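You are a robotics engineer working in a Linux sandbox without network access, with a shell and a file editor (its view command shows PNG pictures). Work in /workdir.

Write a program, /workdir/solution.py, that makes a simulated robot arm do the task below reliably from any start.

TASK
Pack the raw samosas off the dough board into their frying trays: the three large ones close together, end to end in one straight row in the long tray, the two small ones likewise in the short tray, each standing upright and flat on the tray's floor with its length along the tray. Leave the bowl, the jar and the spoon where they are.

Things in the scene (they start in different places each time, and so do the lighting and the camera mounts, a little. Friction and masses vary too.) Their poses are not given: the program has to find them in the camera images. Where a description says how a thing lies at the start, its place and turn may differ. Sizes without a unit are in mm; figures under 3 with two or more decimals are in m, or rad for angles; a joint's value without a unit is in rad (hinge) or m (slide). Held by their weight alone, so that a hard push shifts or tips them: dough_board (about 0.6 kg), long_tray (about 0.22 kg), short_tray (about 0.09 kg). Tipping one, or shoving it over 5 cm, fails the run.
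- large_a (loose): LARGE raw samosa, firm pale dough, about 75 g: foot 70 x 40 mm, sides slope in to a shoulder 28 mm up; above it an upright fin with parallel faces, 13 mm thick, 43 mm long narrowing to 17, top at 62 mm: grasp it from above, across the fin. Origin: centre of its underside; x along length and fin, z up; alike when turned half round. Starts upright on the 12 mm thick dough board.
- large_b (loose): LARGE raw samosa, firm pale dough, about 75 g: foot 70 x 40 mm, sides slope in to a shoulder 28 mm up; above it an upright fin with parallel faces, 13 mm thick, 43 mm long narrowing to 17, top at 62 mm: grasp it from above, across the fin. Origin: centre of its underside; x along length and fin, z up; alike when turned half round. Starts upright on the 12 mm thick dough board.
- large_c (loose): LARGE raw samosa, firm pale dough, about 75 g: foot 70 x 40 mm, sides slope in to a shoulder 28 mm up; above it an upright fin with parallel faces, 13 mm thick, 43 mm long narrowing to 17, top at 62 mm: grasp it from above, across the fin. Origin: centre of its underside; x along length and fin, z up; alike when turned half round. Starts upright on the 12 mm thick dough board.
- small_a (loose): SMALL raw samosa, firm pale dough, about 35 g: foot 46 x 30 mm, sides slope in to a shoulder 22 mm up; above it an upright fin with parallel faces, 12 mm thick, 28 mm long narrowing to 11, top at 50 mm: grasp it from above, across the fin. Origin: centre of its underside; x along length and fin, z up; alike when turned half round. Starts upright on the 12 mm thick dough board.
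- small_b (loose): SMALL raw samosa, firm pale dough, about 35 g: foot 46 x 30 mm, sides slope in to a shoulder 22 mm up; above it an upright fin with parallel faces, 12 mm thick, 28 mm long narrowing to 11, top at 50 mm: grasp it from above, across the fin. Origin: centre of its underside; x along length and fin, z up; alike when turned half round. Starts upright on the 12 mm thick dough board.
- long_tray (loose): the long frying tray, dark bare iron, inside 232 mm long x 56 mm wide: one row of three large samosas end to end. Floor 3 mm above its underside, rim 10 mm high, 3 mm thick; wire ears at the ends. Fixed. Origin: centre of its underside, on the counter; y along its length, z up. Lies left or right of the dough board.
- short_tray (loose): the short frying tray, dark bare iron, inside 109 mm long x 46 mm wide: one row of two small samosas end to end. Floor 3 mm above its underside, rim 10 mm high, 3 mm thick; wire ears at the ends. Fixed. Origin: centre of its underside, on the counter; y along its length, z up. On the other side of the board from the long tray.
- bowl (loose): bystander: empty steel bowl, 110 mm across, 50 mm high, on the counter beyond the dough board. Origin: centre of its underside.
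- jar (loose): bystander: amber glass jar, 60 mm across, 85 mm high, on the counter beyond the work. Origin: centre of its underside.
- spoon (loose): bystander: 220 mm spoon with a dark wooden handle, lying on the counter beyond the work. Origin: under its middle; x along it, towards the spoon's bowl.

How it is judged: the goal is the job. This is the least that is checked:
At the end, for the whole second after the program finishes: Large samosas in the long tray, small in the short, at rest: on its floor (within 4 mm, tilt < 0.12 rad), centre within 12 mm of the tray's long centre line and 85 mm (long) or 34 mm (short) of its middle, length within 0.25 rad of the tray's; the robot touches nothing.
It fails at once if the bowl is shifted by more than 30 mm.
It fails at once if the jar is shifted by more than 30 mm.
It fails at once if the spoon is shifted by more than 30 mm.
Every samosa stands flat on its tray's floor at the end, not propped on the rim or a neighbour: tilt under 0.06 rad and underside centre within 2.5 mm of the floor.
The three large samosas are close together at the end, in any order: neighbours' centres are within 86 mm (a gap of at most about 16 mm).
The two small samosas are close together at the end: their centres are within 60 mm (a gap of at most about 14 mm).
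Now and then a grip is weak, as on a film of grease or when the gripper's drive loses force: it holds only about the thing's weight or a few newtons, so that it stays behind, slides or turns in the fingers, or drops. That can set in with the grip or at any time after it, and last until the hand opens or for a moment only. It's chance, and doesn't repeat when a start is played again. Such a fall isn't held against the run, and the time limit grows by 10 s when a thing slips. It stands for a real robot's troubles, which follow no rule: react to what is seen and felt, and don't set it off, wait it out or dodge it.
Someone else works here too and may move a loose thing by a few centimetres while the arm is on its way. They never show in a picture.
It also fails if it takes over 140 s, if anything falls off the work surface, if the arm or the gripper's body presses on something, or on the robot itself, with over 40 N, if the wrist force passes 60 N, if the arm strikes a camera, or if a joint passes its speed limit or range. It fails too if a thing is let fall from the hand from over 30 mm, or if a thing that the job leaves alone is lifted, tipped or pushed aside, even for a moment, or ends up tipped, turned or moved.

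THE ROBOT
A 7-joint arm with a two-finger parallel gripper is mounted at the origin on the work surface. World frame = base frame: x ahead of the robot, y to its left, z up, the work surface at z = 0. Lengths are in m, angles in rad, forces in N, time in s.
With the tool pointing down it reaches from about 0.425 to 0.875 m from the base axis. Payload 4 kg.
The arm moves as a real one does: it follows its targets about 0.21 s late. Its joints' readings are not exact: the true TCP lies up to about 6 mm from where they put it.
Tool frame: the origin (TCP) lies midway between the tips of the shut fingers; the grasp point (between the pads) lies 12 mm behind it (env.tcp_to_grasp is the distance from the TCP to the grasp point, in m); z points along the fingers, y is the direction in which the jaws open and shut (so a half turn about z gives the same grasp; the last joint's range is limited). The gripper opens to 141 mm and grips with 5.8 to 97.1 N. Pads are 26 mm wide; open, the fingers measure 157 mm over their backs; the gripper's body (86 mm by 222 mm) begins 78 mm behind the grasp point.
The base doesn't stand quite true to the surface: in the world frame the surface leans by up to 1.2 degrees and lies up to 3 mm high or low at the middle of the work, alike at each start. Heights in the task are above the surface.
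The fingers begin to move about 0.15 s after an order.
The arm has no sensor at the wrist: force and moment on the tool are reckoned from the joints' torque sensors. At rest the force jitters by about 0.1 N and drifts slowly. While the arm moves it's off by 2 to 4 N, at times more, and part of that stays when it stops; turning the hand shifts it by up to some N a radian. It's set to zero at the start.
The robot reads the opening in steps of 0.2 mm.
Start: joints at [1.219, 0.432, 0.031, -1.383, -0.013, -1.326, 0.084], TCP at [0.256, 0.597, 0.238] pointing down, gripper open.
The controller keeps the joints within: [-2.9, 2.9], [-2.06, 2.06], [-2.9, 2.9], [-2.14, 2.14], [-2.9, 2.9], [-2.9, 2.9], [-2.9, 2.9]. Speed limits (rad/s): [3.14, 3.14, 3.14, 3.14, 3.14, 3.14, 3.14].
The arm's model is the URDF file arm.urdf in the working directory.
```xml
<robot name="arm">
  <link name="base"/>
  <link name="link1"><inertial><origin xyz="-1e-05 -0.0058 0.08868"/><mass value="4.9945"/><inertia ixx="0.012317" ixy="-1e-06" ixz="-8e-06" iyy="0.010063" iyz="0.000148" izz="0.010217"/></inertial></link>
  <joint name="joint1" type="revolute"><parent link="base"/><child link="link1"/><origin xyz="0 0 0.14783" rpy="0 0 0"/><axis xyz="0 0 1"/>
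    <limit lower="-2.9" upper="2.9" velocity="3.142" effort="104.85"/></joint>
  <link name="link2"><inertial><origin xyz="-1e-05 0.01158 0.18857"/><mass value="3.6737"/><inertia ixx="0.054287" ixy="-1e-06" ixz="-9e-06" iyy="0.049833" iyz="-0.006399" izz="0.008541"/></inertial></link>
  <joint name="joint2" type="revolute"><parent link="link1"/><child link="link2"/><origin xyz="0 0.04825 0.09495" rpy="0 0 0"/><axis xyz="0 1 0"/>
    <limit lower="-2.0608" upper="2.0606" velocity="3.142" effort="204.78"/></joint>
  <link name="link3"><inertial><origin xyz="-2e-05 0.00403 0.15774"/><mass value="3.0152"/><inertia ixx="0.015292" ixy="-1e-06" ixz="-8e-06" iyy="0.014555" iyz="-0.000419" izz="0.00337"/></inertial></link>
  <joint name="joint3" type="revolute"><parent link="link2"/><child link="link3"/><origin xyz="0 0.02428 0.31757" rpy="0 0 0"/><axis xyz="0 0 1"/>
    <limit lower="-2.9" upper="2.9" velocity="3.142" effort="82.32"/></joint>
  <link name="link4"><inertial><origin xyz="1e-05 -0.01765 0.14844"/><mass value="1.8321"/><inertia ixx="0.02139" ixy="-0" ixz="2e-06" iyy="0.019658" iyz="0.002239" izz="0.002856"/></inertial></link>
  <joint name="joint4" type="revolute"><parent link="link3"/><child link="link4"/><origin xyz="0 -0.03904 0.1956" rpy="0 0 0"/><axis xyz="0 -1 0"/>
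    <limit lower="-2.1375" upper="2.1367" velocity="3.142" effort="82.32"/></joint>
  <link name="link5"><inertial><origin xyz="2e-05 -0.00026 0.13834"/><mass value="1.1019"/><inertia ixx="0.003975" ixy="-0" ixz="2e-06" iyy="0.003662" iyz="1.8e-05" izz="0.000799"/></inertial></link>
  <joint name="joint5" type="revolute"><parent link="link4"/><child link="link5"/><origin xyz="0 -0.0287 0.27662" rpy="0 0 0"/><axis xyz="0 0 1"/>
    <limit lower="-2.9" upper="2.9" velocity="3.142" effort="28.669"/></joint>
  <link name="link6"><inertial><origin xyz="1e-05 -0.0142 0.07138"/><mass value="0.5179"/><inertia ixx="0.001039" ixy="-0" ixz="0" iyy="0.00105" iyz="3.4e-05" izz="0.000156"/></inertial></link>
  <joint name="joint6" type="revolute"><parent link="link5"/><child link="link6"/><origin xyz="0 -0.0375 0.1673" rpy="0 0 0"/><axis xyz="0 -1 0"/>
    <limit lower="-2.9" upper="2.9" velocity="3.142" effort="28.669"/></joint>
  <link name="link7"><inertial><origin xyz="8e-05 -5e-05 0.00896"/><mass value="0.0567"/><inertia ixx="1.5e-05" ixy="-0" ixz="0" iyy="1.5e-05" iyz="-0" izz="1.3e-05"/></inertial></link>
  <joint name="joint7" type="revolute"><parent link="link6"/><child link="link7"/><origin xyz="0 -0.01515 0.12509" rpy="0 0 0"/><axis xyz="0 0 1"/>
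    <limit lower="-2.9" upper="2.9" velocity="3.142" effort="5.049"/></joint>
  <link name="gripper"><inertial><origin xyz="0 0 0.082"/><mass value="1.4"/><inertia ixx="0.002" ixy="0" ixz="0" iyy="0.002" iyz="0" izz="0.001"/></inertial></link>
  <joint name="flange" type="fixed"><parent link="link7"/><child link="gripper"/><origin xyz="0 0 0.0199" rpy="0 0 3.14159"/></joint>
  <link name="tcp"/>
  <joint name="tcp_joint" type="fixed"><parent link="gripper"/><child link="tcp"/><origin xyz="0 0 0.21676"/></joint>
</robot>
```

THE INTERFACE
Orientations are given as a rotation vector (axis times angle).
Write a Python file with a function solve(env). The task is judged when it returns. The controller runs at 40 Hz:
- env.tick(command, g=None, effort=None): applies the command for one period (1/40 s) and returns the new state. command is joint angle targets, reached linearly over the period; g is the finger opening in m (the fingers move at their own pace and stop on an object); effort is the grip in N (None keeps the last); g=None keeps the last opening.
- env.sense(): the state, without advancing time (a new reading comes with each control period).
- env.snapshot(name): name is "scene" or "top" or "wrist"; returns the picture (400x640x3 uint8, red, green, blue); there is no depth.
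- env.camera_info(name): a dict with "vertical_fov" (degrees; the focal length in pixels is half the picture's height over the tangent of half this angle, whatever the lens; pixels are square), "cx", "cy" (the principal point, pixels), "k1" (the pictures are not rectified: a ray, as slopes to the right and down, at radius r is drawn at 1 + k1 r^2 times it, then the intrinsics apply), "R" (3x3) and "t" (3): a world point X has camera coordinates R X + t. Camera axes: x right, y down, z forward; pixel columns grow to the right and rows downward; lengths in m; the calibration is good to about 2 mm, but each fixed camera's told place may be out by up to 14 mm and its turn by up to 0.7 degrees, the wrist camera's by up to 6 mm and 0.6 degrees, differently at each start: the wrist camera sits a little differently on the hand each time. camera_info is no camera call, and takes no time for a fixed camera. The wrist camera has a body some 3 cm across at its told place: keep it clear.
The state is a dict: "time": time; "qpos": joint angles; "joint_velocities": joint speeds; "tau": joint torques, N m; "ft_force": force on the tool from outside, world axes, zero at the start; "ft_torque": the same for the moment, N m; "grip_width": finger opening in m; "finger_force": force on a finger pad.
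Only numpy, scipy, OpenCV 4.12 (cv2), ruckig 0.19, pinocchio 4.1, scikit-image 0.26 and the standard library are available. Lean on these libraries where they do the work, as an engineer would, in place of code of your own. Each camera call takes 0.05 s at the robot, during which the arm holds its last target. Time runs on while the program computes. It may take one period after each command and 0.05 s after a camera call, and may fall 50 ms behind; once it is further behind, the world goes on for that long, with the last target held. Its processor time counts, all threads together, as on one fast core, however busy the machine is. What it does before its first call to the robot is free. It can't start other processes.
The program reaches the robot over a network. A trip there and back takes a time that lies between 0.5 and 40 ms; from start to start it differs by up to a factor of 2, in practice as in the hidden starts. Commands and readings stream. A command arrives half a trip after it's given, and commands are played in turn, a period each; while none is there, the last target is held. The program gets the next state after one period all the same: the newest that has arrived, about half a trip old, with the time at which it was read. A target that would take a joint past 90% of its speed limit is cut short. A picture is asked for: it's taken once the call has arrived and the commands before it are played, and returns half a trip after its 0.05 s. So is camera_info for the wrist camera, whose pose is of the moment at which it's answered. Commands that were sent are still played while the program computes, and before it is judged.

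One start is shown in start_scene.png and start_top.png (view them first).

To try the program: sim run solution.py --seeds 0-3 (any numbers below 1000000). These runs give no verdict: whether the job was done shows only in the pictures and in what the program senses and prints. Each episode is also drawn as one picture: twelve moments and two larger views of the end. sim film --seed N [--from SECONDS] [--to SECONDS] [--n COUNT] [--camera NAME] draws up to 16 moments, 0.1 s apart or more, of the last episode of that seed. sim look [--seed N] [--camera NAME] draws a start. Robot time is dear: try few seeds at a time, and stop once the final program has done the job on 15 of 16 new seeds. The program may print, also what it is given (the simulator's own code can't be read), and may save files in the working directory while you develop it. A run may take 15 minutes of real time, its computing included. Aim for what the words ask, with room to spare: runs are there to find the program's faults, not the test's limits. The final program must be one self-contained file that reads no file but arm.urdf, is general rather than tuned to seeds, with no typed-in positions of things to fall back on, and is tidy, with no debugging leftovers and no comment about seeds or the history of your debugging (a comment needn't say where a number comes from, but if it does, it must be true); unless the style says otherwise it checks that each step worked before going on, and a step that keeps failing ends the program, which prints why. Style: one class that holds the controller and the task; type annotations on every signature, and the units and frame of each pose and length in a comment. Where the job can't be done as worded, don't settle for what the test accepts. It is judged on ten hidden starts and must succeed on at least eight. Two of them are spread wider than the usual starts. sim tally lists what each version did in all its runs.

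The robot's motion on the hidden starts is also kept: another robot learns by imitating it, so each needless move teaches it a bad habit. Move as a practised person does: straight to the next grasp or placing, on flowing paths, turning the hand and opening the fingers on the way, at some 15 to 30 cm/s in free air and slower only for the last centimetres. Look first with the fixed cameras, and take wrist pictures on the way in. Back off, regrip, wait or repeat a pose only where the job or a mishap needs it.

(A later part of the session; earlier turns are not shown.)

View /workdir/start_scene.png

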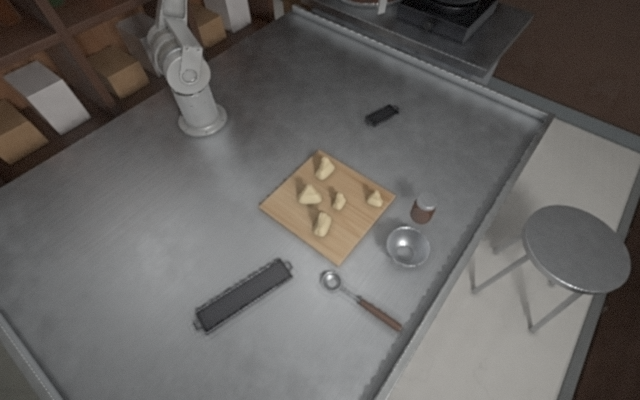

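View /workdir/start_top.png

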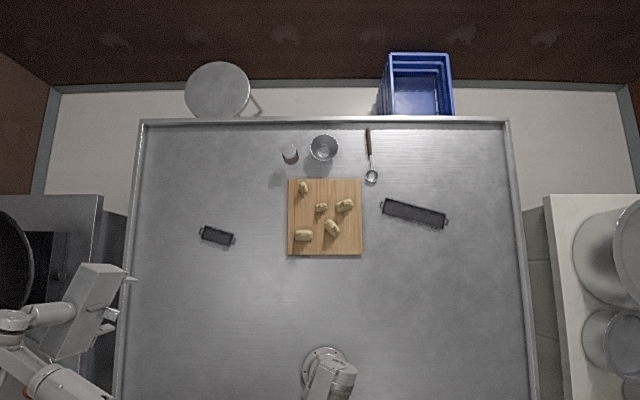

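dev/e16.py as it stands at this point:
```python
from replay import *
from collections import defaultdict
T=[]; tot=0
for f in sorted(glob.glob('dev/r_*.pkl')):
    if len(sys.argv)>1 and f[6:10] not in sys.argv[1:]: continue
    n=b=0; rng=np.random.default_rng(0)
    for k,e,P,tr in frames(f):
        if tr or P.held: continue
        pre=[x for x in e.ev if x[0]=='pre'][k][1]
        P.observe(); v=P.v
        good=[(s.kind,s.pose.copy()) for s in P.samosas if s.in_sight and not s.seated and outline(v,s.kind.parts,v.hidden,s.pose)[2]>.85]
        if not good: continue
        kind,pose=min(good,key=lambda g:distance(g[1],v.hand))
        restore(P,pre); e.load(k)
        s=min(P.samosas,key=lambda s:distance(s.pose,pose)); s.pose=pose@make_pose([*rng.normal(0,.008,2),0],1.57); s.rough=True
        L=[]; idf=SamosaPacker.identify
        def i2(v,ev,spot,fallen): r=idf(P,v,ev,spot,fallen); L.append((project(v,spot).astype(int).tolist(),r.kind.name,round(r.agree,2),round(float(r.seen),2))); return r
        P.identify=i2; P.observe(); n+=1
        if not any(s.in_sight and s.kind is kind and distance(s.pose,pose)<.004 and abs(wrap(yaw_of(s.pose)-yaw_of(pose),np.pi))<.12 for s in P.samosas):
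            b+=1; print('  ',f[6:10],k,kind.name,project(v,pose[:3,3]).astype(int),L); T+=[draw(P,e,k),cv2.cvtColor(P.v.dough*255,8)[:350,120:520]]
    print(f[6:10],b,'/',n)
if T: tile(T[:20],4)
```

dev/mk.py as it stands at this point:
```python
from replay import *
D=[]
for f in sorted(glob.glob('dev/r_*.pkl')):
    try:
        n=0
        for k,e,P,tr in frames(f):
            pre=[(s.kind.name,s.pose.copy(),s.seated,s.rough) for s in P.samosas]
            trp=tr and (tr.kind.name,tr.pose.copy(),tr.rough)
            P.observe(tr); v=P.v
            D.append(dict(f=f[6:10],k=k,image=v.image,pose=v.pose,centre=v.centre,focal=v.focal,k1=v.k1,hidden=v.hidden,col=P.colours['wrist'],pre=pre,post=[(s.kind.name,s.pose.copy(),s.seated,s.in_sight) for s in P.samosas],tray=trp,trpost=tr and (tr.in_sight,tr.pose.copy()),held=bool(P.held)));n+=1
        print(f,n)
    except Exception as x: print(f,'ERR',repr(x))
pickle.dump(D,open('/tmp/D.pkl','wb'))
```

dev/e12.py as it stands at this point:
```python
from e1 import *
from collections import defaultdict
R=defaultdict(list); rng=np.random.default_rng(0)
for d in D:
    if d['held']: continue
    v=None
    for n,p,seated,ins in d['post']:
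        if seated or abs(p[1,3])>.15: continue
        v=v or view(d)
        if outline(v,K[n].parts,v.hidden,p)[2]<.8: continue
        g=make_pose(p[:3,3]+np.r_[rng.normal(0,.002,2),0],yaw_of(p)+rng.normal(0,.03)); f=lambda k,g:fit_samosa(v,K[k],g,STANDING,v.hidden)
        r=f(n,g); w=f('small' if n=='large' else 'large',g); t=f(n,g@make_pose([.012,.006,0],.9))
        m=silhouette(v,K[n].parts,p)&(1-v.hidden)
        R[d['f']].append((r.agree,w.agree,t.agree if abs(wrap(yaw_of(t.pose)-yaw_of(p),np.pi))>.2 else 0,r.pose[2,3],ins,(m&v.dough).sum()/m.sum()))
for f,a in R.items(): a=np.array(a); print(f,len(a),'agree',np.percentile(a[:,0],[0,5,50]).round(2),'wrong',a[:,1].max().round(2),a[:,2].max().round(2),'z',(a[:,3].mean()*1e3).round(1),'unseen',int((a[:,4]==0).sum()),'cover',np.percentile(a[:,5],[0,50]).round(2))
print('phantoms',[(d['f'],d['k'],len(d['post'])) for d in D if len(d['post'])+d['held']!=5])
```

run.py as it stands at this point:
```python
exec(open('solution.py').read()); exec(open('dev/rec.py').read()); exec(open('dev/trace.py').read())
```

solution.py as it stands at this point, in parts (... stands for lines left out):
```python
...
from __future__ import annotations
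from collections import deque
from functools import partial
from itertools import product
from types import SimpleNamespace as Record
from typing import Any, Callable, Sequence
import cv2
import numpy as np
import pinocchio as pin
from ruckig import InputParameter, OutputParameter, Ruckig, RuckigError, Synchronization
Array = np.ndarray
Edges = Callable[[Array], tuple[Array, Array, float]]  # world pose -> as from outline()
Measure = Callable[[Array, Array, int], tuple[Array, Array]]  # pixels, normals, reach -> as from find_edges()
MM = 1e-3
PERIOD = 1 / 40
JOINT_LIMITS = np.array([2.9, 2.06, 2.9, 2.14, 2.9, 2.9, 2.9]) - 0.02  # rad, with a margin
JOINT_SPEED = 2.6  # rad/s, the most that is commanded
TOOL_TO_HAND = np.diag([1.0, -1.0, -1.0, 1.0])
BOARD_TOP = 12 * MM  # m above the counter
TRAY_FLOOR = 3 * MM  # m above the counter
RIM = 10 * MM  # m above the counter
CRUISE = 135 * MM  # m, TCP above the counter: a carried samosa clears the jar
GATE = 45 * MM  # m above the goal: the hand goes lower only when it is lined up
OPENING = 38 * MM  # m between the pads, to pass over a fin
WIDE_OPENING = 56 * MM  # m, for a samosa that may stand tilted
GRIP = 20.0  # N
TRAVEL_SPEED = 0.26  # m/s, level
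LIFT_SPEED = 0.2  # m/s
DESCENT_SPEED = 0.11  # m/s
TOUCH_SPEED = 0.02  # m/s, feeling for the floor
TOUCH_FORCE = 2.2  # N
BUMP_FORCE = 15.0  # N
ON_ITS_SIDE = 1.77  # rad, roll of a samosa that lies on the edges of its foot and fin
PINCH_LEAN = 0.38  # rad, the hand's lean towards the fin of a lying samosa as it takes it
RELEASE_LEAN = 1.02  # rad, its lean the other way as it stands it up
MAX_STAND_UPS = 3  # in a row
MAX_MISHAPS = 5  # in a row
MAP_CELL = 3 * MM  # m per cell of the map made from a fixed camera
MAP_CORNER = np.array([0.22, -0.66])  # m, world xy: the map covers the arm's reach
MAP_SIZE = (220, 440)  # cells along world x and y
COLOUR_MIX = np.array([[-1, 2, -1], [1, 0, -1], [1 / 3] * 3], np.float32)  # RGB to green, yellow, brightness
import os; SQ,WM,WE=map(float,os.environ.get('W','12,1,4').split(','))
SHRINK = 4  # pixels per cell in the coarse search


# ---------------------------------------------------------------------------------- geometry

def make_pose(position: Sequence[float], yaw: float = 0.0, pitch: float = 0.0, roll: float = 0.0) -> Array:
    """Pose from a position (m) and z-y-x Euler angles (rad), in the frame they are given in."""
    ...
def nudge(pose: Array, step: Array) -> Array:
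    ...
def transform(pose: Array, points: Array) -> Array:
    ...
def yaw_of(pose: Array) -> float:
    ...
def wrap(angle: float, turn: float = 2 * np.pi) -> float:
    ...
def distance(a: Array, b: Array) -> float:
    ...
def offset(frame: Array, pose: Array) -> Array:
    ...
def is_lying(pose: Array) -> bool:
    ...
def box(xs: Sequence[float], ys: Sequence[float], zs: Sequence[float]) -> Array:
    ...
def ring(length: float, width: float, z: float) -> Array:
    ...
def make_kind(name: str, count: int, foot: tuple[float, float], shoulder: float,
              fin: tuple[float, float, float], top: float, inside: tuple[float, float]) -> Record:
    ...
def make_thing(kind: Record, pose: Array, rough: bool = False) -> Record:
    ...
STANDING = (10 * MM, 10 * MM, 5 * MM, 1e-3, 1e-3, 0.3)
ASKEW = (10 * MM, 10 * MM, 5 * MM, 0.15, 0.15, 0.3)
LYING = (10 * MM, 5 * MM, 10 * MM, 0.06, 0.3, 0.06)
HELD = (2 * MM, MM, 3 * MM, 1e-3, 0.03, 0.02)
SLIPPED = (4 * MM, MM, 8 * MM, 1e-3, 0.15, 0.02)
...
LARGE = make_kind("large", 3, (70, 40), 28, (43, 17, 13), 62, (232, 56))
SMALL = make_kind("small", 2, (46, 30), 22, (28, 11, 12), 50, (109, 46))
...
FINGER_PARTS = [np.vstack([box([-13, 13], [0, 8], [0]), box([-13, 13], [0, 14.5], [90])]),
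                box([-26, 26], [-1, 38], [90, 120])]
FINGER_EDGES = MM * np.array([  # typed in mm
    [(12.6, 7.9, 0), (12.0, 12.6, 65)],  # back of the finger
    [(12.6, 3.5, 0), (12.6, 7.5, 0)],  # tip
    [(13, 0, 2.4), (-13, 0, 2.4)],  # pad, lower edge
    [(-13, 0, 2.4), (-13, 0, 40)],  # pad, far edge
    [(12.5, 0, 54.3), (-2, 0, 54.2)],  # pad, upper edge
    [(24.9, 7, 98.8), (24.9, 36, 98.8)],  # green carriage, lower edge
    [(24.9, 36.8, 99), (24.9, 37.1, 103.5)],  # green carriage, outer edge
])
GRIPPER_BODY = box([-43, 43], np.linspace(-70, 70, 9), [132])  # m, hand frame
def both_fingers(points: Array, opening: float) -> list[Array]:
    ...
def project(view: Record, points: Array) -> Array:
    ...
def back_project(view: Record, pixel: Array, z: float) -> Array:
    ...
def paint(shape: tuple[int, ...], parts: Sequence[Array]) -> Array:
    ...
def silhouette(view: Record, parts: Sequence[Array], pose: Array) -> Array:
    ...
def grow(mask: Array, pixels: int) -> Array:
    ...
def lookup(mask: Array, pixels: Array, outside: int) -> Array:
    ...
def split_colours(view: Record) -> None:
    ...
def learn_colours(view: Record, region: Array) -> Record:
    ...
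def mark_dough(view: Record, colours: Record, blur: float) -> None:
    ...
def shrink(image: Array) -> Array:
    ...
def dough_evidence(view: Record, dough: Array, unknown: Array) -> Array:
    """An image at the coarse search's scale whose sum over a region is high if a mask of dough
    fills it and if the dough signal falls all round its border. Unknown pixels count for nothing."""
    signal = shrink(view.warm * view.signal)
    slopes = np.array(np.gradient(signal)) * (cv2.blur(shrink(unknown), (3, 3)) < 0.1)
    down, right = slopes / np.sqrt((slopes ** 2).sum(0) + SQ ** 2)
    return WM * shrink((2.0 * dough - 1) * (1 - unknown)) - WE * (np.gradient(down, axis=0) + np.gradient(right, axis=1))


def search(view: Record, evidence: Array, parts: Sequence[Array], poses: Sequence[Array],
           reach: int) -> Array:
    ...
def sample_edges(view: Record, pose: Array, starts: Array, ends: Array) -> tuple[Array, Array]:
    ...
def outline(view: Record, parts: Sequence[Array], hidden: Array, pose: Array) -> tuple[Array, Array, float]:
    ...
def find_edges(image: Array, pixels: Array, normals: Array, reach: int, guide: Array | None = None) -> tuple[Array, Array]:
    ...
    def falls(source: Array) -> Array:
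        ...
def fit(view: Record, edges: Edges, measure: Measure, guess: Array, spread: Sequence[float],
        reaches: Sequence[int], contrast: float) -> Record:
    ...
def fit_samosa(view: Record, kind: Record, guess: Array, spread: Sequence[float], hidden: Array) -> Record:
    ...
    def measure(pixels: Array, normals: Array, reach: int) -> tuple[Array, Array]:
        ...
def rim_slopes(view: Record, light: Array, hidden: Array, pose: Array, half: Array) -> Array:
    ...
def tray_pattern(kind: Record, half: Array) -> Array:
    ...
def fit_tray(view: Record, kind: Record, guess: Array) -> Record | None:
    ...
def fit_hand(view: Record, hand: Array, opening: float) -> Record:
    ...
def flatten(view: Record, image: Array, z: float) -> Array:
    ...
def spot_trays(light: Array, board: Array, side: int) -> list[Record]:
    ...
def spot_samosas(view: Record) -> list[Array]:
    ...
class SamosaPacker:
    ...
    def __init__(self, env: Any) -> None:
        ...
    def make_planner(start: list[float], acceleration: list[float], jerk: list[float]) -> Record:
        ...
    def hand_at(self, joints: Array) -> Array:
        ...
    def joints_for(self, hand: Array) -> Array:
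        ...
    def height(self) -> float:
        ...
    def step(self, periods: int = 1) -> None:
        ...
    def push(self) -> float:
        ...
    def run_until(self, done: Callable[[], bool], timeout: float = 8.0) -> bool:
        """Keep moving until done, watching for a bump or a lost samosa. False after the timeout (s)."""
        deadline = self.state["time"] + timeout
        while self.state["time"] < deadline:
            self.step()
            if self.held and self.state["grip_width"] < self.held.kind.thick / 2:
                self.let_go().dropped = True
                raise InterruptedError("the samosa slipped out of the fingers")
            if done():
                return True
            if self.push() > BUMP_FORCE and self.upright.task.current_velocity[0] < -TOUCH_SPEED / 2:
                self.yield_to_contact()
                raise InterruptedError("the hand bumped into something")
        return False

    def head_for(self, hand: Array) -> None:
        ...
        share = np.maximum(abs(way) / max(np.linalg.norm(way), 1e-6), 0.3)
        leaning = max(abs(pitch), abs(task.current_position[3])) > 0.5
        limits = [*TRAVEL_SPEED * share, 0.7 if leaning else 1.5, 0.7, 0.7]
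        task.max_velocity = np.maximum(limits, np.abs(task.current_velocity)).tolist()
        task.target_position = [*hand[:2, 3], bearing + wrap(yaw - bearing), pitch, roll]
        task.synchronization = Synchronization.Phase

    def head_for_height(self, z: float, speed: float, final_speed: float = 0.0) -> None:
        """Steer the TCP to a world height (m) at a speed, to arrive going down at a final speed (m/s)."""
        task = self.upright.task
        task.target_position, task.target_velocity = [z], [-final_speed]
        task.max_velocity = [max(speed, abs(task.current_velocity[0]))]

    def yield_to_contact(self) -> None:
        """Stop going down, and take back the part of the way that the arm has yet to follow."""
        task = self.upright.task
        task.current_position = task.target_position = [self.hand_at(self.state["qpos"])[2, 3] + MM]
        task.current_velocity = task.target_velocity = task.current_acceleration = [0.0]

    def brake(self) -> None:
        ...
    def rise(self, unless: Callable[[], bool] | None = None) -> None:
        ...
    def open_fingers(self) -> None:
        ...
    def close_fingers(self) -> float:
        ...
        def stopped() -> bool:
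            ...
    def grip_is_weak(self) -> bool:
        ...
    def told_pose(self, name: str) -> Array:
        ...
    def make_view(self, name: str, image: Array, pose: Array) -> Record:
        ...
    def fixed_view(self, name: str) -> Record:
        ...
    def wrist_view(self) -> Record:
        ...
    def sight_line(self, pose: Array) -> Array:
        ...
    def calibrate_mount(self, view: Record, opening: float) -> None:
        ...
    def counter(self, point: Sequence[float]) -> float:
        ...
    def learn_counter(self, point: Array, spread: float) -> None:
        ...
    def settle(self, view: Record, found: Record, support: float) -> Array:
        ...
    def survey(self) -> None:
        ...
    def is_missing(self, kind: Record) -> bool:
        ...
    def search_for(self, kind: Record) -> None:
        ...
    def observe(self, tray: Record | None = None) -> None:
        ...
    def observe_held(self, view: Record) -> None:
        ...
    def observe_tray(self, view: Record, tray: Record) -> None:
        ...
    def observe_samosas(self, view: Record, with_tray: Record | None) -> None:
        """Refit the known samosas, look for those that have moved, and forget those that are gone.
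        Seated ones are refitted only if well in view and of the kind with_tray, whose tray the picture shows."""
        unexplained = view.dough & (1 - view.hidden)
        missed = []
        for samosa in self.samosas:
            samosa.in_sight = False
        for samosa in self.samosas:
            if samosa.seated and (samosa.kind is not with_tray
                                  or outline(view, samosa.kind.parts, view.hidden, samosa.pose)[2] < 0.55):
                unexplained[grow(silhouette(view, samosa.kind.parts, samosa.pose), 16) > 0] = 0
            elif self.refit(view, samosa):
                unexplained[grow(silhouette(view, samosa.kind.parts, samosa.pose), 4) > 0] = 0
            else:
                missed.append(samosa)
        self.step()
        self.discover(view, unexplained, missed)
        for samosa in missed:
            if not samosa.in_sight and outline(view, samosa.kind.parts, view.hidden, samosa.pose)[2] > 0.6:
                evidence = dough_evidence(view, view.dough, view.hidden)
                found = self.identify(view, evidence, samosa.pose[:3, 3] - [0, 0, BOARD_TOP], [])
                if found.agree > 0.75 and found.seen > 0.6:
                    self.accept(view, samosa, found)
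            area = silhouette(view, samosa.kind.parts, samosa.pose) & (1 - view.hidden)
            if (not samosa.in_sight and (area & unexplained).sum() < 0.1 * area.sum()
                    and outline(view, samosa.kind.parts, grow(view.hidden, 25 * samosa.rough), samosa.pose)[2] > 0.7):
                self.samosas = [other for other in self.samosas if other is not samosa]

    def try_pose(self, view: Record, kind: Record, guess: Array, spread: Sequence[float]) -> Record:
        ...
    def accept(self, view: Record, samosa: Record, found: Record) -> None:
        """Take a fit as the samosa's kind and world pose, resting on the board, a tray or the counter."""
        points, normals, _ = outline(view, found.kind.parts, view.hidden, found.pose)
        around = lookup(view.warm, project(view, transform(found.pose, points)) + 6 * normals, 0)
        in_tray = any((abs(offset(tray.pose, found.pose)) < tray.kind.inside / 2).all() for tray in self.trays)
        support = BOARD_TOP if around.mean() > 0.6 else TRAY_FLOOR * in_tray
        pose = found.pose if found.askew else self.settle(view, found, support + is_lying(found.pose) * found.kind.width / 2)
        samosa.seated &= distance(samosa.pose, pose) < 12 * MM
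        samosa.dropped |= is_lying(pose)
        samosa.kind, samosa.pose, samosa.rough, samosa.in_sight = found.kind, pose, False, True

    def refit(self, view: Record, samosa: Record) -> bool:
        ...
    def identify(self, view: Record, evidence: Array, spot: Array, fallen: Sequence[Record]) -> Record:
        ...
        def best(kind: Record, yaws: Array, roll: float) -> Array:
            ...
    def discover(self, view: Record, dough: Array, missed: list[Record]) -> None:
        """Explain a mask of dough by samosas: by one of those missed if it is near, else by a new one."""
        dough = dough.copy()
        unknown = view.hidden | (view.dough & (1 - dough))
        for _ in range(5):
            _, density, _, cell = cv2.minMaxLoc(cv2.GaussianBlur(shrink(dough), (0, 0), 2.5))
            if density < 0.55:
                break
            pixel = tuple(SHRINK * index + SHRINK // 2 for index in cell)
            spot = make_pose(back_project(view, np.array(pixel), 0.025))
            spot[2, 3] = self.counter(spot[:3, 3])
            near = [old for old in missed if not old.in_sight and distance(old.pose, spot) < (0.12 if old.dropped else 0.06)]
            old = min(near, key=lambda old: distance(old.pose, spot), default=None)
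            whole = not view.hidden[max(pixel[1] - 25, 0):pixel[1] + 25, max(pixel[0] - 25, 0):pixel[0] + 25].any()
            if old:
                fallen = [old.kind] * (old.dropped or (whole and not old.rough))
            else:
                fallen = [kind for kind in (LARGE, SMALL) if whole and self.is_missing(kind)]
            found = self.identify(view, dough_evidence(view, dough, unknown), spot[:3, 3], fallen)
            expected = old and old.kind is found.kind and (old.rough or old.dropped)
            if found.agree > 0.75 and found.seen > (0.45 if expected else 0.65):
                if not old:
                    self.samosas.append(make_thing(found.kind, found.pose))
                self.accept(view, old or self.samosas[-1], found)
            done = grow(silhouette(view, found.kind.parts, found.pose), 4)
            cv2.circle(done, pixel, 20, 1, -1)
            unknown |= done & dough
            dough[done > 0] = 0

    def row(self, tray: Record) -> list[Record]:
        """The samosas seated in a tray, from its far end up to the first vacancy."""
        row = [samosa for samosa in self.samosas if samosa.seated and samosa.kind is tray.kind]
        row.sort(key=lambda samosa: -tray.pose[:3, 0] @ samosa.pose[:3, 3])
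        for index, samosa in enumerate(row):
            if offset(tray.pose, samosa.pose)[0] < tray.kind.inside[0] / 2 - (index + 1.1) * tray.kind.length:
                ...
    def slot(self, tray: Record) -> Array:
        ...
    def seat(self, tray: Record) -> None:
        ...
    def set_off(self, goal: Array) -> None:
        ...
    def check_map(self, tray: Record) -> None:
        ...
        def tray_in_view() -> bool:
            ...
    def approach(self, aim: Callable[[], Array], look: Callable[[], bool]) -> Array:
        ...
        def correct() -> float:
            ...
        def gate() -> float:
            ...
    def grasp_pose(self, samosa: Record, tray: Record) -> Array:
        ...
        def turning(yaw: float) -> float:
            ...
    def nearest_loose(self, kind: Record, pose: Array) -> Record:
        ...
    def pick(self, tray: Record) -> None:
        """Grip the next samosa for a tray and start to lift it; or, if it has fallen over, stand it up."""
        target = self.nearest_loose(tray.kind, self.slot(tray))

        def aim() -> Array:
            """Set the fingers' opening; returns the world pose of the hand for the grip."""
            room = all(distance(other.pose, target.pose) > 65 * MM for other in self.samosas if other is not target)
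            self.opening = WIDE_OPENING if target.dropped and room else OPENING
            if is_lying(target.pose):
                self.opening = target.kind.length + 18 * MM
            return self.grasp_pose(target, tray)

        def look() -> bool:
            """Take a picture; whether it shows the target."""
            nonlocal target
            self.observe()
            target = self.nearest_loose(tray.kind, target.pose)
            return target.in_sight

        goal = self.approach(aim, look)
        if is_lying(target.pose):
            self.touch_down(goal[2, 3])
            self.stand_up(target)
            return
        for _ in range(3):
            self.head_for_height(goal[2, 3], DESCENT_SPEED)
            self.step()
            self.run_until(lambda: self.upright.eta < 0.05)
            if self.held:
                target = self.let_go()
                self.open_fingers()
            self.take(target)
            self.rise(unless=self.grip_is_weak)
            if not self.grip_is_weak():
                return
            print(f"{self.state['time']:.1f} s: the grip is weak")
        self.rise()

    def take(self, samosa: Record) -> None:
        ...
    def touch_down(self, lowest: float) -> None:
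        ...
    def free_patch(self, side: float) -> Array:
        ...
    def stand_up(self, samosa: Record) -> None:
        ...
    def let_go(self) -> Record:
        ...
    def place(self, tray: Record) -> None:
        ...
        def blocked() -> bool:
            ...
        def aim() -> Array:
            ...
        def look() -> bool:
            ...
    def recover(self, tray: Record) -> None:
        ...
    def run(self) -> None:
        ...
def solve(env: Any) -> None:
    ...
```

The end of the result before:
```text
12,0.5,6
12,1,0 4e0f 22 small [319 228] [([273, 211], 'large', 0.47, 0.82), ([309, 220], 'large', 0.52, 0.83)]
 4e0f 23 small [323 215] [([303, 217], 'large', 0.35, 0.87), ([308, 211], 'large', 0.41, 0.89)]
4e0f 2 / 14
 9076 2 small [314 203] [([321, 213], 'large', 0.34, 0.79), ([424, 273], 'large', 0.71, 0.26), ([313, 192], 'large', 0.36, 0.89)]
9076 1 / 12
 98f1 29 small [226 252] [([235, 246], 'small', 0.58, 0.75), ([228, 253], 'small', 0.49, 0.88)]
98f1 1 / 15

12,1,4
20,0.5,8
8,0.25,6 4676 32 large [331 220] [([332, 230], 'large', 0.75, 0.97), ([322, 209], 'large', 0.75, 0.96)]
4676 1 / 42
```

```bash
cd /workdir && python3 - <<'E'
s=open('solution.py').read()
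def rep(a,b):
    global s
    assert s.count(a)==1,a
    s=s.replace(a,b)
def cut(a,b,new):
    global s
    i=s.index(a); j=s.index(b,i); s=s[:i]+new+s[j:]
rep("import os; SQ,WM,WE=map(float,os.environ.get('W','12,1,4').split(','))\n","")
rep("SQ ** 2","15 ** 2"); rep("WM * shrink","0.6 * shrink"); rep("WE * (np","6 * (np")
cut("            if not samosa.in_sight and outline(view, samosa.kind.parts, view.hidden, samosa.pose)[2] > 0.6:","            area = silhouette","")
rep('''        """Explain a mask of dough by samosas: by one of those missed if it is near, else by a new one."""
        dough = dough.copy()
        unknown = view.hidden | (view.dough & (1 - dough))
''','''        """Explain a mask of dough by samosas: by one of those missed if it is near, else by a new one.
        Then seek those still missed where they were, as the mask is patchy on a dough-coloured board."""
        unknown = view.hidden | (view.dough & (1 - dough))
        dough, untried = dough.copy(), (dough, unknown.copy())
''')
rep('''            dough[done > 0] = 0
''','''            dough[done > 0] = 0
        for old in missed:
            if not old.in_sight and outline(view, old.kind.parts, view.hidden, old.pose)[2] > 0.6:
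                spot = np.append(old.pose[:2, 3], self.counter(old.pose[:3, 3]))
                found = self.identify(view, dough_evidence(view, *untried), spot, [])
                if found.agree > (0.85 if old.dropped else 0.75) and found.seen > 0.6:
                    self.accept(view, old, found)
''')
rep('''            if self.held and self.state["grip_width"] < self.held.kind.thick / 2:
                self.let_go().dropped = True
''','''            if self.held and self.state["grip_width"] < self.held.kind.thick - 4 * MM:
                self.let_go().dropped = True
                if self.upright.task.target_position[0] < self.height:  # the shut fingers must not land on it
                    self.yield_to_contact()
''')
rep('''            self.head_for_height(goal[2, 3], DESCENT_SPEED)
            self.step()
''','''            self.head_for_height(goal[2, 3], DESCENT_SPEED / 2 if self.held else DESCENT_SPEED)
            self.step()
''')
rep('''        samosa.seated &= distance(samosa.pose, pose) < 12 * MM
''','''        samosa.seated &= distance(samosa.pose, pose) < 12 * MM and abs(wrap(yaw_of(pose) - yaw_of(samosa.pose))) < 0.1
''')
open('solution.py','w').write(s)
E
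python3 dev/e16.py | grep -v " 0 /"; python3 dev/mk.py >/dev/null; python3 dev/e12.py; grep -n "def head_for_height" -A6 solution.py; cat dev/slip.py
```

```text
   4676 32 large [331 220] [([332, 230], 'large', 0.75, 0.97), ([322, 209], 'large', 0.75, 0.97)]
4676 1 / 42
1444 21 agree [0.87 0.88 0.96] wrong 0.63 0.29 z 10.2 unseen 0 cover [0.96 0.97]
15ac 16 agree [0.76 0.82 0.94] wrong 0.64 0.32 z 10.5 unseen 0 cover [0.49 0.9 ]
21bb 24 agree [0.51 0.64 0.91] wrong 0.58 0.64 z 11.5 unseen 1 cover [0.59 0.83]
2e97 17 agree [0.79 0.83 0.95] wrong 0.72 0.54 z 9.9 unseen 0 cover [0.88 0.94]
3384 15 agree [0.95 0.95 0.98] wrong 0.58 0.39 z 10.4 unseen 0 cover [0.93 0.96]
4676 108 agree [0.77 0.83 0.92] wrong 0.61 0.46 z 10.8 unseen 0 cover [0.7  0.94]
4e0f 31 agree [0.52 0.6  0.88] wrong 0.59 0.45 z 10.3 unseen 2 cover [0.57 0.79]
6134 25 agree [0.78 0.83 0.94] wrong 0.62 0.47 z 10.0 unseen 0 cover [0.9  0.96]
899a 32 agree [0.78 0.88 0.98] wrong 0.61 0.69 z 10.5 unseen 0 cover [0.8  0.95]
8d90 25 agree [0.82 0.85 0.93] wrong 0.62 0.34 z 10.0 unseen 0 cover [0.61 0.94]
8ebf 34 agree [0.88 0.91 0.97] wrong 0.58 0.73 z 10.4 unseen 0 cover [0.6  0.82]
9076 25 agree [0.76 0.79 0.89] wrong 0.58 0.44 z 9.5 unseen 0 cover [0.54 0.73]
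9637 25 agree [0.88 0.9  0.95] wrong 0.59 0.38 z 10.6 unseen 0 cover [0.95 0.97]
98f1 30 agree [0.84 0.86 0.96] wrong 0.55 0.41 z 11.4 unseen 0 cover [0.72 0.86]
c0e2 27 agree [0.8  0.89 0.96] wrong 0.64 0.52 z 10.8 unseen 0 cover [0.75 0.93]
d18e 14 agree [0.89 0.92 0.96] wrong 0.57 0.38 z 10.3 unseen 0 cover [0.95 0.97]
f35a 26 agree [0.89 0.9  0.98] wrong 0.7 0.45 z 11.4 unseen 0 cover [0.92 0.96]
phantoms []
626:    def head_for_height(self, z: float, speed: float, final_speed: float = 0.0) -> None:
627-        """Steer the TCP to a world height (m) at a speed, to arrive going down at a final speed (m/s)."""
628-        task = self.upright.task
629-        task.target_position, task.target_velocity = [z], [-final_speed]
630-        task.max_velocity = [max(speed, abs(task.current_velocity[0]))]
631-
632-    def yield_to_contact(self) -> None:
from lib import *
for f in sys.argv[1:]:
    e=Fake(f); P=SamosaPacker(e); T=[x for x in e.ev if x[0]=='tick']; st=0
    for i,x in enumerate(T):
        s=x[1]; 
        n=0 if x[3]>0 else 1 if s['finger_force']>12 else (2 if st in(1,2) and s['grip_width']>.008 else 3 if s['grip_width']<.008 else st)
        if n!=st and (n>1 or st==2): print(f,['open','regained','weak','lost'][n],round(s['time'],2),(P.hand_at(s['qpos'])[:3,3]*1e3).round(),round(T[min(i+3,len(T)-1)][1]['finger_force'],1))
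        st=n
```

```bash
cd /workdir && python3 - <<'E'
s=open('solution.py').read()
def rep(a,b):
    global s
    assert s.count(a)==1,a
    s=s.replace(a,b)
rep('''        task.max_velocity = [max(speed, abs(task.current_velocity[0]))]
''','''        task.min_velocity, task.max_velocity = [min(-speed, *task.current_velocity)], [max(speed, *task.current_velocity)]
''')
rep("abs(wrap(yaw_of(pose) - yaw_of(samosa.pose))) < 0.1\n","abs(wrap(yaw_of(pose) - yaw_of(samosa.pose), np.pi)) < 0.1\n")
open('solution.py','w').write(s)
E
cat > weak.py <<'E'
exec(open('solution.py').read()); exec(open('dev/rec.py').read()); exec(open('dev/trace.py').read())
class Weak(Rec):
    """every other grip: pads ease off at lift so the samosa stays behind, and shut again some ticks later"""
    n=0; was=False; z0=None; k=None; P=None
    def tick(s,q,g=None,e=None):
        closed=g==0
        if closed and not s.was: s.n+=1; s.z0=None; s.k=None
        s.was=closed; fake=False
        if closed and s.n%2 and s.last['finger_force']>12 and s.z0 is None: s.z0=s.P.hand_at(s.last['qpos'])[2,3]; s.w=s.last['grip_width']
        if closed and s.z0 is not None:
            z=s.P.hand_at(s.last['qpos'])[2,3]; s.z0=min(s.z0,z)
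            if s.k is None and z>s.z0+.001+.002*(s.n//2%3): s.k=0; print('inject',round(s.last['time'],1))
            if s.k is not None:
                s.k+=1
                if s.k<10: g=s.w+.0012
        s.last=super().tick(q,g,e); return s.last
def solve(env):
    e=Weak(env); e.P=_C(env); e.last=env.sense()
    try: _solve(e)
    except Exception: print(traceback.format_exc())
    finally: e.save('d')
E
rm -f dev/VERB dev/d_*; sim run weak.py --seeds 1005 | cut -c1-200; cat dev/plot.py
```

```text
seed 1005: ran (62.46 s, 0.05 s of it while the program computed)
  peaks (forces smoothed over 0.04 s; joint_speed as a share of its limit): {'wrist_N': 11.26, 'joint_speed': 0.31}
  printed:
    inject 5.0
    5.4 s: the samosa slipped out of the fingers
      touch t12.2 push 2.7 foot-floor 2.3 held [ -0.1   0.2 -33.7] plane [-0.0008 -0.001   0.0019] ff 20
    inject 16.5
    17.0 s: the samosa slipped out of the fingers
      touch t23.8 push 3.5 foot-floor 1.7 held [  1.    0.2 -33. ] plane [-0.0011 -0.001   0.0039] ff 20
    inject 28.3
    28.8 s: the samosa slipped out of the fingers
      touch t35.7 push 3.0 foot-floor 2.2 held [  1.2   0.  -31.9] plane [-0.0016  0.0001  0.007 ] ff 20
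    inject 39.8
    40.3 s: the samosa slipped out of the fingers
      touch t47.2 push 4.3 foot-floor 1.9 held [  0.1   0.  -27.1] plane [-0.0015 -0.0039  0.0063] ff 20
    inject 52.0
    52.5 s: the samosa slipped out of the fingers
      touch t60.0 push 3.5 foot-floor 1.2 held [ -0.1  -0.  -27.3] plane [-0.0013 -0.0061  0.0051] ff 20
       large [[74.4, -0.5, -0.005], [1.8, -0.3, 0.005], [-75.3, -0.8, 0.006]]
       small [[25.1, 2.0, 0.007], [-26.0, 1.1, 0.006]]
       mount 3 [ 81.6   5.9 194.1]
    All five samosas are packed.
    log dev/d_84ce9a2e.pkl
seed 1005 drawn, picture: /workdir/pics/film_48_1005.png
1 run
from lib import *
e=Fake(sys.argv[1]); P=SamosaPacker(e); t0,t1=(float(x) for x in sys.argv[2:4])
R=[]
for x in e.ev:
    if x[0]=='tick' and t0<=x[1]['time']<=t1: s=x[1]; h=P.hand_at(s['qpos']); R.append([s['time'],*h[:3,3],*P.hand_at(x[2])[:3,3],s['ft_force'][2],s['grip_width'],s['finger_force'],s['qpos'][6]])
R=np.array(R); t=R[:,0]; v=np.linalg.norm(np.gradient(R[:,1:4],t,axis=0),axis=1)
im=np.full((1000,1900,3),255,np.uint8)
def pl(y,lo,hi,row,c,name):
    cv2.polylines(im,[np.c_[(t-t0)/(t1-t0)*1900,200*row+195-(y-lo)/(hi-lo)*190].astype(np.int32)],False,c); cv2.putText(im,f'{name} {lo}..{hi}',(5,200*row+15),0,.5,(0,0,0)); cv2.line(im,(0,200*row+195),(1900,200*row+195),(200,200,200))
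for k in range(int(t0),int(t1)+1): x=int((k-t0)/(t1-t0)*1900); cv2.line(im,(x,0),(x,1000),(230,230,230)); cv2.putText(im,str(k),(x,995),0,.4,(0,0,0))
pl(v,0,.35,0,(0,0,255),'speed'); pl(R[:,3],0,.16,1,(255,0,0),'z'); pl(R[:,6],0,.16,1,(0,150,0),'z'); pl(R[:,7],-6,14,2,(0,0,0),'fz'); pl(R[:,8],0,.05,3,(0,0,0),'w'); pl(R[:,9]/1e3,0,.05,3,(0,0,255),'w')
pl(R[:,1]-R[:,4],-.005,.005,4,(255,0,0),'xy err');pl(R[:,2]-R[:,5],-.005,.005,4,(0,0,255),'xy err'); pl(0*t,-.005,.005,4,(150,150,150),'xy err')
cv2.imwrite('dev/m2.png',im)
```

```bash
cd /workdir && python3 - <<'E'
s=open('weak.py').read()
s=s.replace("z=s.P.hand_at(s.last['qpos'])[2,3]; s.z0=min(s.z0,z)","z=s.P.hand_at(q)[2,3]; s.z0=min(s.z0,z)")
s=s.replace("z>s.z0+.001+.002*(s.n//2%3)","z>s.z0+.002").replace("if s.k<10: g=s.w+.0012","if s.k<12: g=s.w+.0012\n                fake=s.k>4+s.n//2%2")
s=s.replace("s.last=super().tick(q,g,e); return s.last","s.last=super().tick(q,g,e); return dict(s.last,finger_force=1.) if fake else s.last")
open('weak.py','w').write(s)
E
sim run weak.py --seeds 1005 | cut -c1-200; python3 dev/plot.py dev/d_84ce9a2e.pkl 26 48
```

View /workdir/dev/m2.png

```text
seed 1005: ran (50.91 s)
  peaks (forces smoothed over 0.04 s; joint_speed as a share of its limit): {'wrist_N': 37.56, 'joint_speed': 0.3}
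  printed:
    inject 4.7
    4.7 s: the grip is weak
      touch t5.5 push 19.5 foot-floor 29.4 held [ -0.1   0.  -34.6] plane [-0.0005 -0.0002  0.0011] ff 1
    5.5 s: the hand bumped into something
      touch t9.0 push 2.9 foot-floor 2.2 held [  1.6   0.1 -53.4] plane [-0.0005 -0.0003  0.0015] ff 1
      touch t16.2 push 2.9 foot-floor 1.8 held [  0.4   0.1 -33.2] plane [-0.001   0.0003  0.0035] ff 20
    inject 20.6
    20.8 s: the grip is weak
    21.1 s: the samosa slipped out of the fingers
      touch t26.6 push 3.1 foot-floor 2.2 held [  0.7   0.2 -32.5] plane [-0.0015  0.0002  0.0058] ff 20
    inject 30.6
    30.7 s: the grip is weak
    31.1 s: the samosa slipped out of the fingers
      touch t37.1 push 3.4 foot-floor 1.0 held [  0.2  -0.  -27.3] plane [-0.0014 -0.005   0.0048] ff 20
    inject 41.7
    41.8 s: the grip is weak
    42.2 s: the samosa slipped out of the fingers
      touch t48.4 push 3.0 foot-floor 1.2 held [  0.4  -0.2 -26.8] plane [-0.0012 -0.0061  0.0039] ff 20
       large [[76.6, -0.2, -0.004], [1.9, -0.3, 0.005], [-74.9, -0.6, 0.004]]
       small [[27.4, 1.0, -0.006], [-24.8, 1.2, -0.003]]
       mount 3 [ 81.6   5.9 194.1]
    All five samosas are packed.
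    log dev/d_84ce9a2e.pkl
seed 1005 drawn, picture: /workdir/pics/film_49_1005.png
1 run
```

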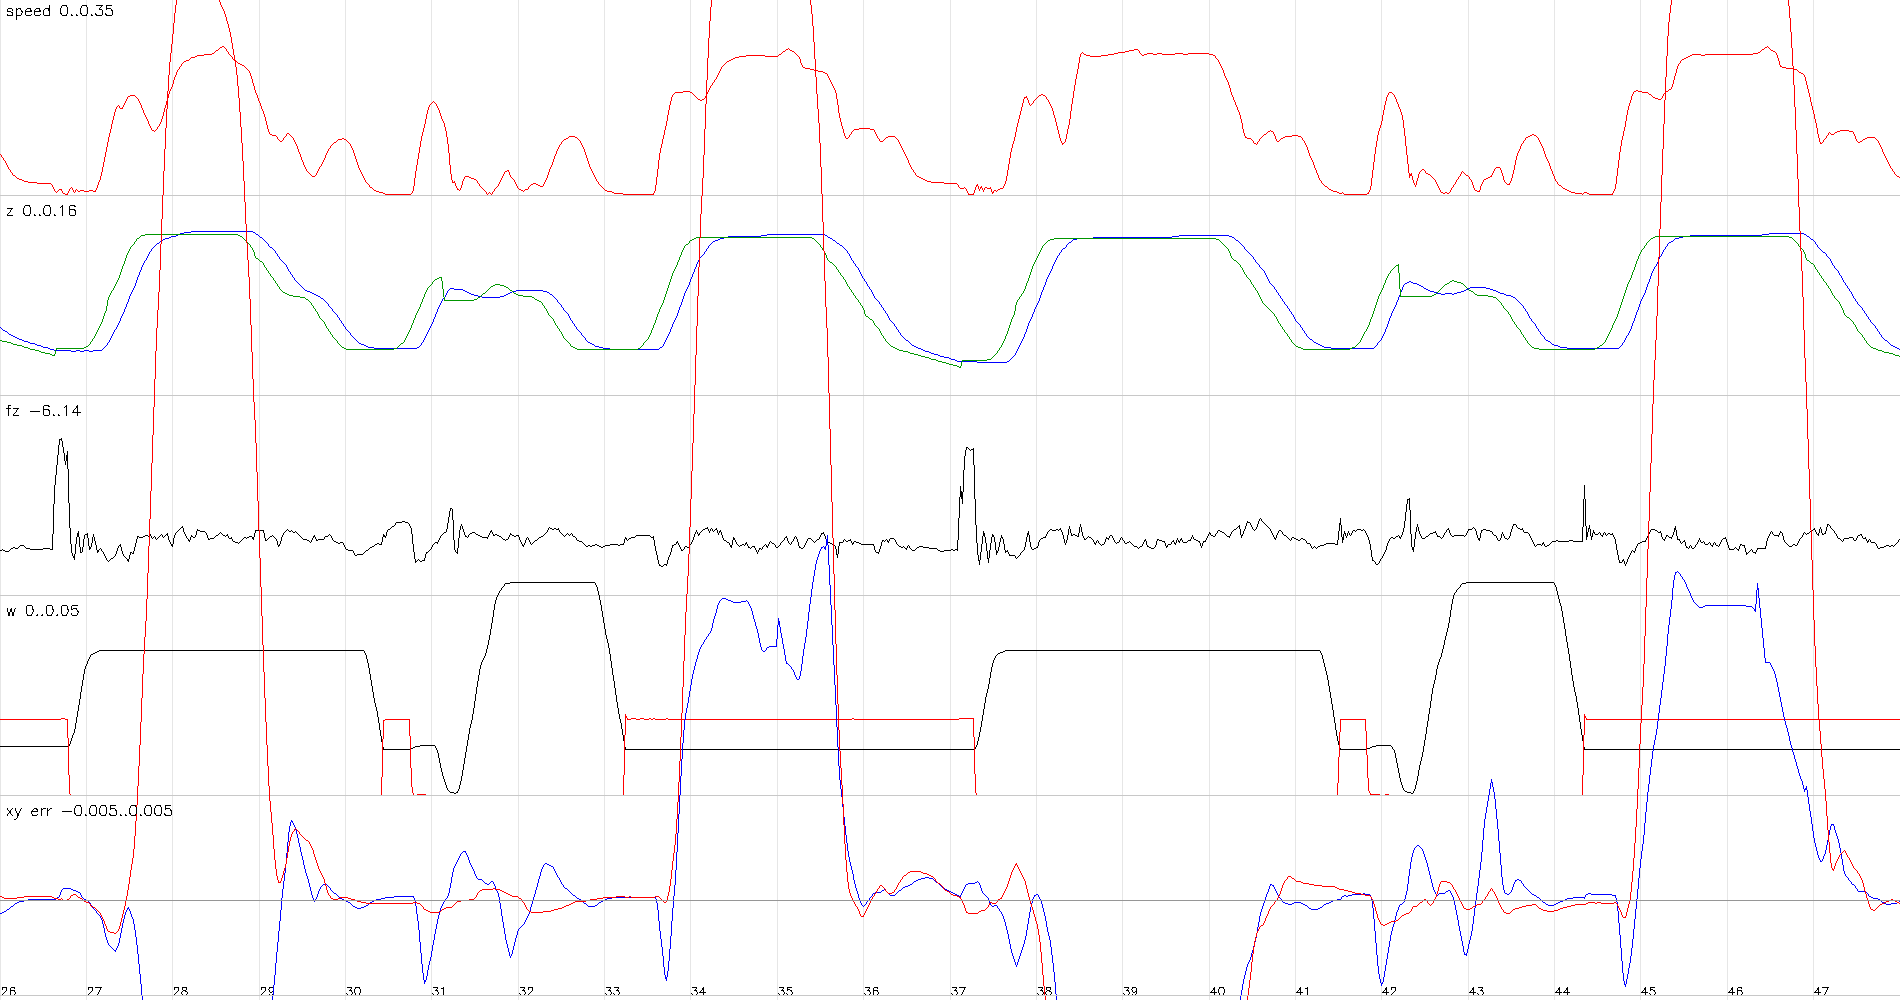

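```bash
cd /workdir && python3 - <<'E'
s=open('solution.py').read()
def rep(a,b):
    global s
    assert s.count(a)==1,a
    s=s.replace(a,b)
def cut(a,b,new):
    global s
    i=s.index(a); j=s.index(b,i); s=s[:i]+new+s[j:]
cut("            self.head_for_height(goal[2, 3], DESCENT_SPEED / 2","    def take(",'''            self.head_for_height(goal[2, 3], DESCENT_SPEED)
            self.step()
            self.run_until(lambda: self.upright.eta < 0.05)
            self.take(target)
            self.rise(unless=self.grip_is_weak)
            if not self.grip_is_weak():
                return
            print(f"{self.state['time']:.1f} s: the grip is weak")
            self.hold_height()  # the arm lags its commands, so the hand has hardly risen yet
            target = self.let_go()
            self.open_fingers()
        raise InterruptedError("the grip stays weak")

''')
s=s.replace("yield_to_contact","hold_height")
rep('"""Stop going down, and take back','"""Stop going up or down, and take back')
open('solution.py','w').write(s)
E
sed -i 's/yield_to_contact/hold_height/g' dev/trace.py; sim run weak.py --seeds 1005 | cut -c1-200; python3 dev/plot.py dev/d_84ce9a2e.pkl 2 24
```

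View /workdir/dev/m2.png

```text
seed 1005: ran (47.09 s, 0.06 s of it while the program computed)
  peaks (forces smoothed over 0.04 s; joint_speed as a share of its limit): {'wrist_N': 11.9, 'joint_speed': 0.3}
  printed:
    inject 4.7
    4.8 s: the grip is weak
      touch t4.8 push 0.9 foot-floor 8.8 held [ -0.1   0.  -34.6] plane [-0.0004 -0.0006  0.0005] ff 1
      touch t9.2 push 4.6 foot-floor 3.1 held [  0.5   0.1 -33.3] plane [-0.0004 -0.0007  0.0007] ff 20
    inject 13.2
    13.3 s: the grip is weak
      touch t13.3 push 0.8 foot-floor 9.0 held [ -0.2   0.  -34.6] plane [-0.0009 -0.0016  0.0042] ff 1
      touch t17.6 push 2.4 foot-floor 0.8 held [  0.5   0.2 -33.2] plane [-0.0009 -0.0011  0.0035] ff 13
    inject 21.9
    22.0 s: the grip is weak
      touch t22.0 push 0.3 foot-floor 9.1 held [ -0.3  -0.  -34.5] plane [-0.0016  0.0002  0.0066] ff 1
      touch t26.3 push 2.4 foot-floor 1.9 held [  0.8   0.1 -33.1] plane [-0.0017  0.0005  0.0066] ff 20
    inject 30.3
    30.5 s: the grip is weak
      touch t30.5 push 0.4 foot-floor 9.0 held [ -0.2  -0.  -28.5] plane [-0.0017 -0.0008  0.0071] ff 1
      touch t35.1 push 3.1 foot-floor 1.3 held [  0.5   0.  -28.1] plane [-0.0012 -0.0032  0.005 ] ff 20
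    inject 39.7
    39.8 s: the grip is weak
      touch t39.8 push 0.1 foot-floor 9.0 held [  0.9  -0.  -28.6] plane [-0.0011 -0.0044  0.0044] ff 1
      touch t44.6 push 4.0 foot-floor 1.3 held [  1.2  -0.3 -27.2] plane [-0.0011 -0.0046  0.0042] ff 20
       large [[75.5, 3.4, -0.002], [2.0, -0.2, 0.003], [-75.0, -0.7, 0.001]]
       small [[27.0, 0.6, -0.002], [-25.1, 1.0, 0.007]]
       mount 3 [ 81.6   5.9 194.1]
    All five samosas are packed.
    log dev/d_84ce9a2e.pkl
seed 1005 drawn, picture: /workdir/pics/film_50_1005.png
1 run
```

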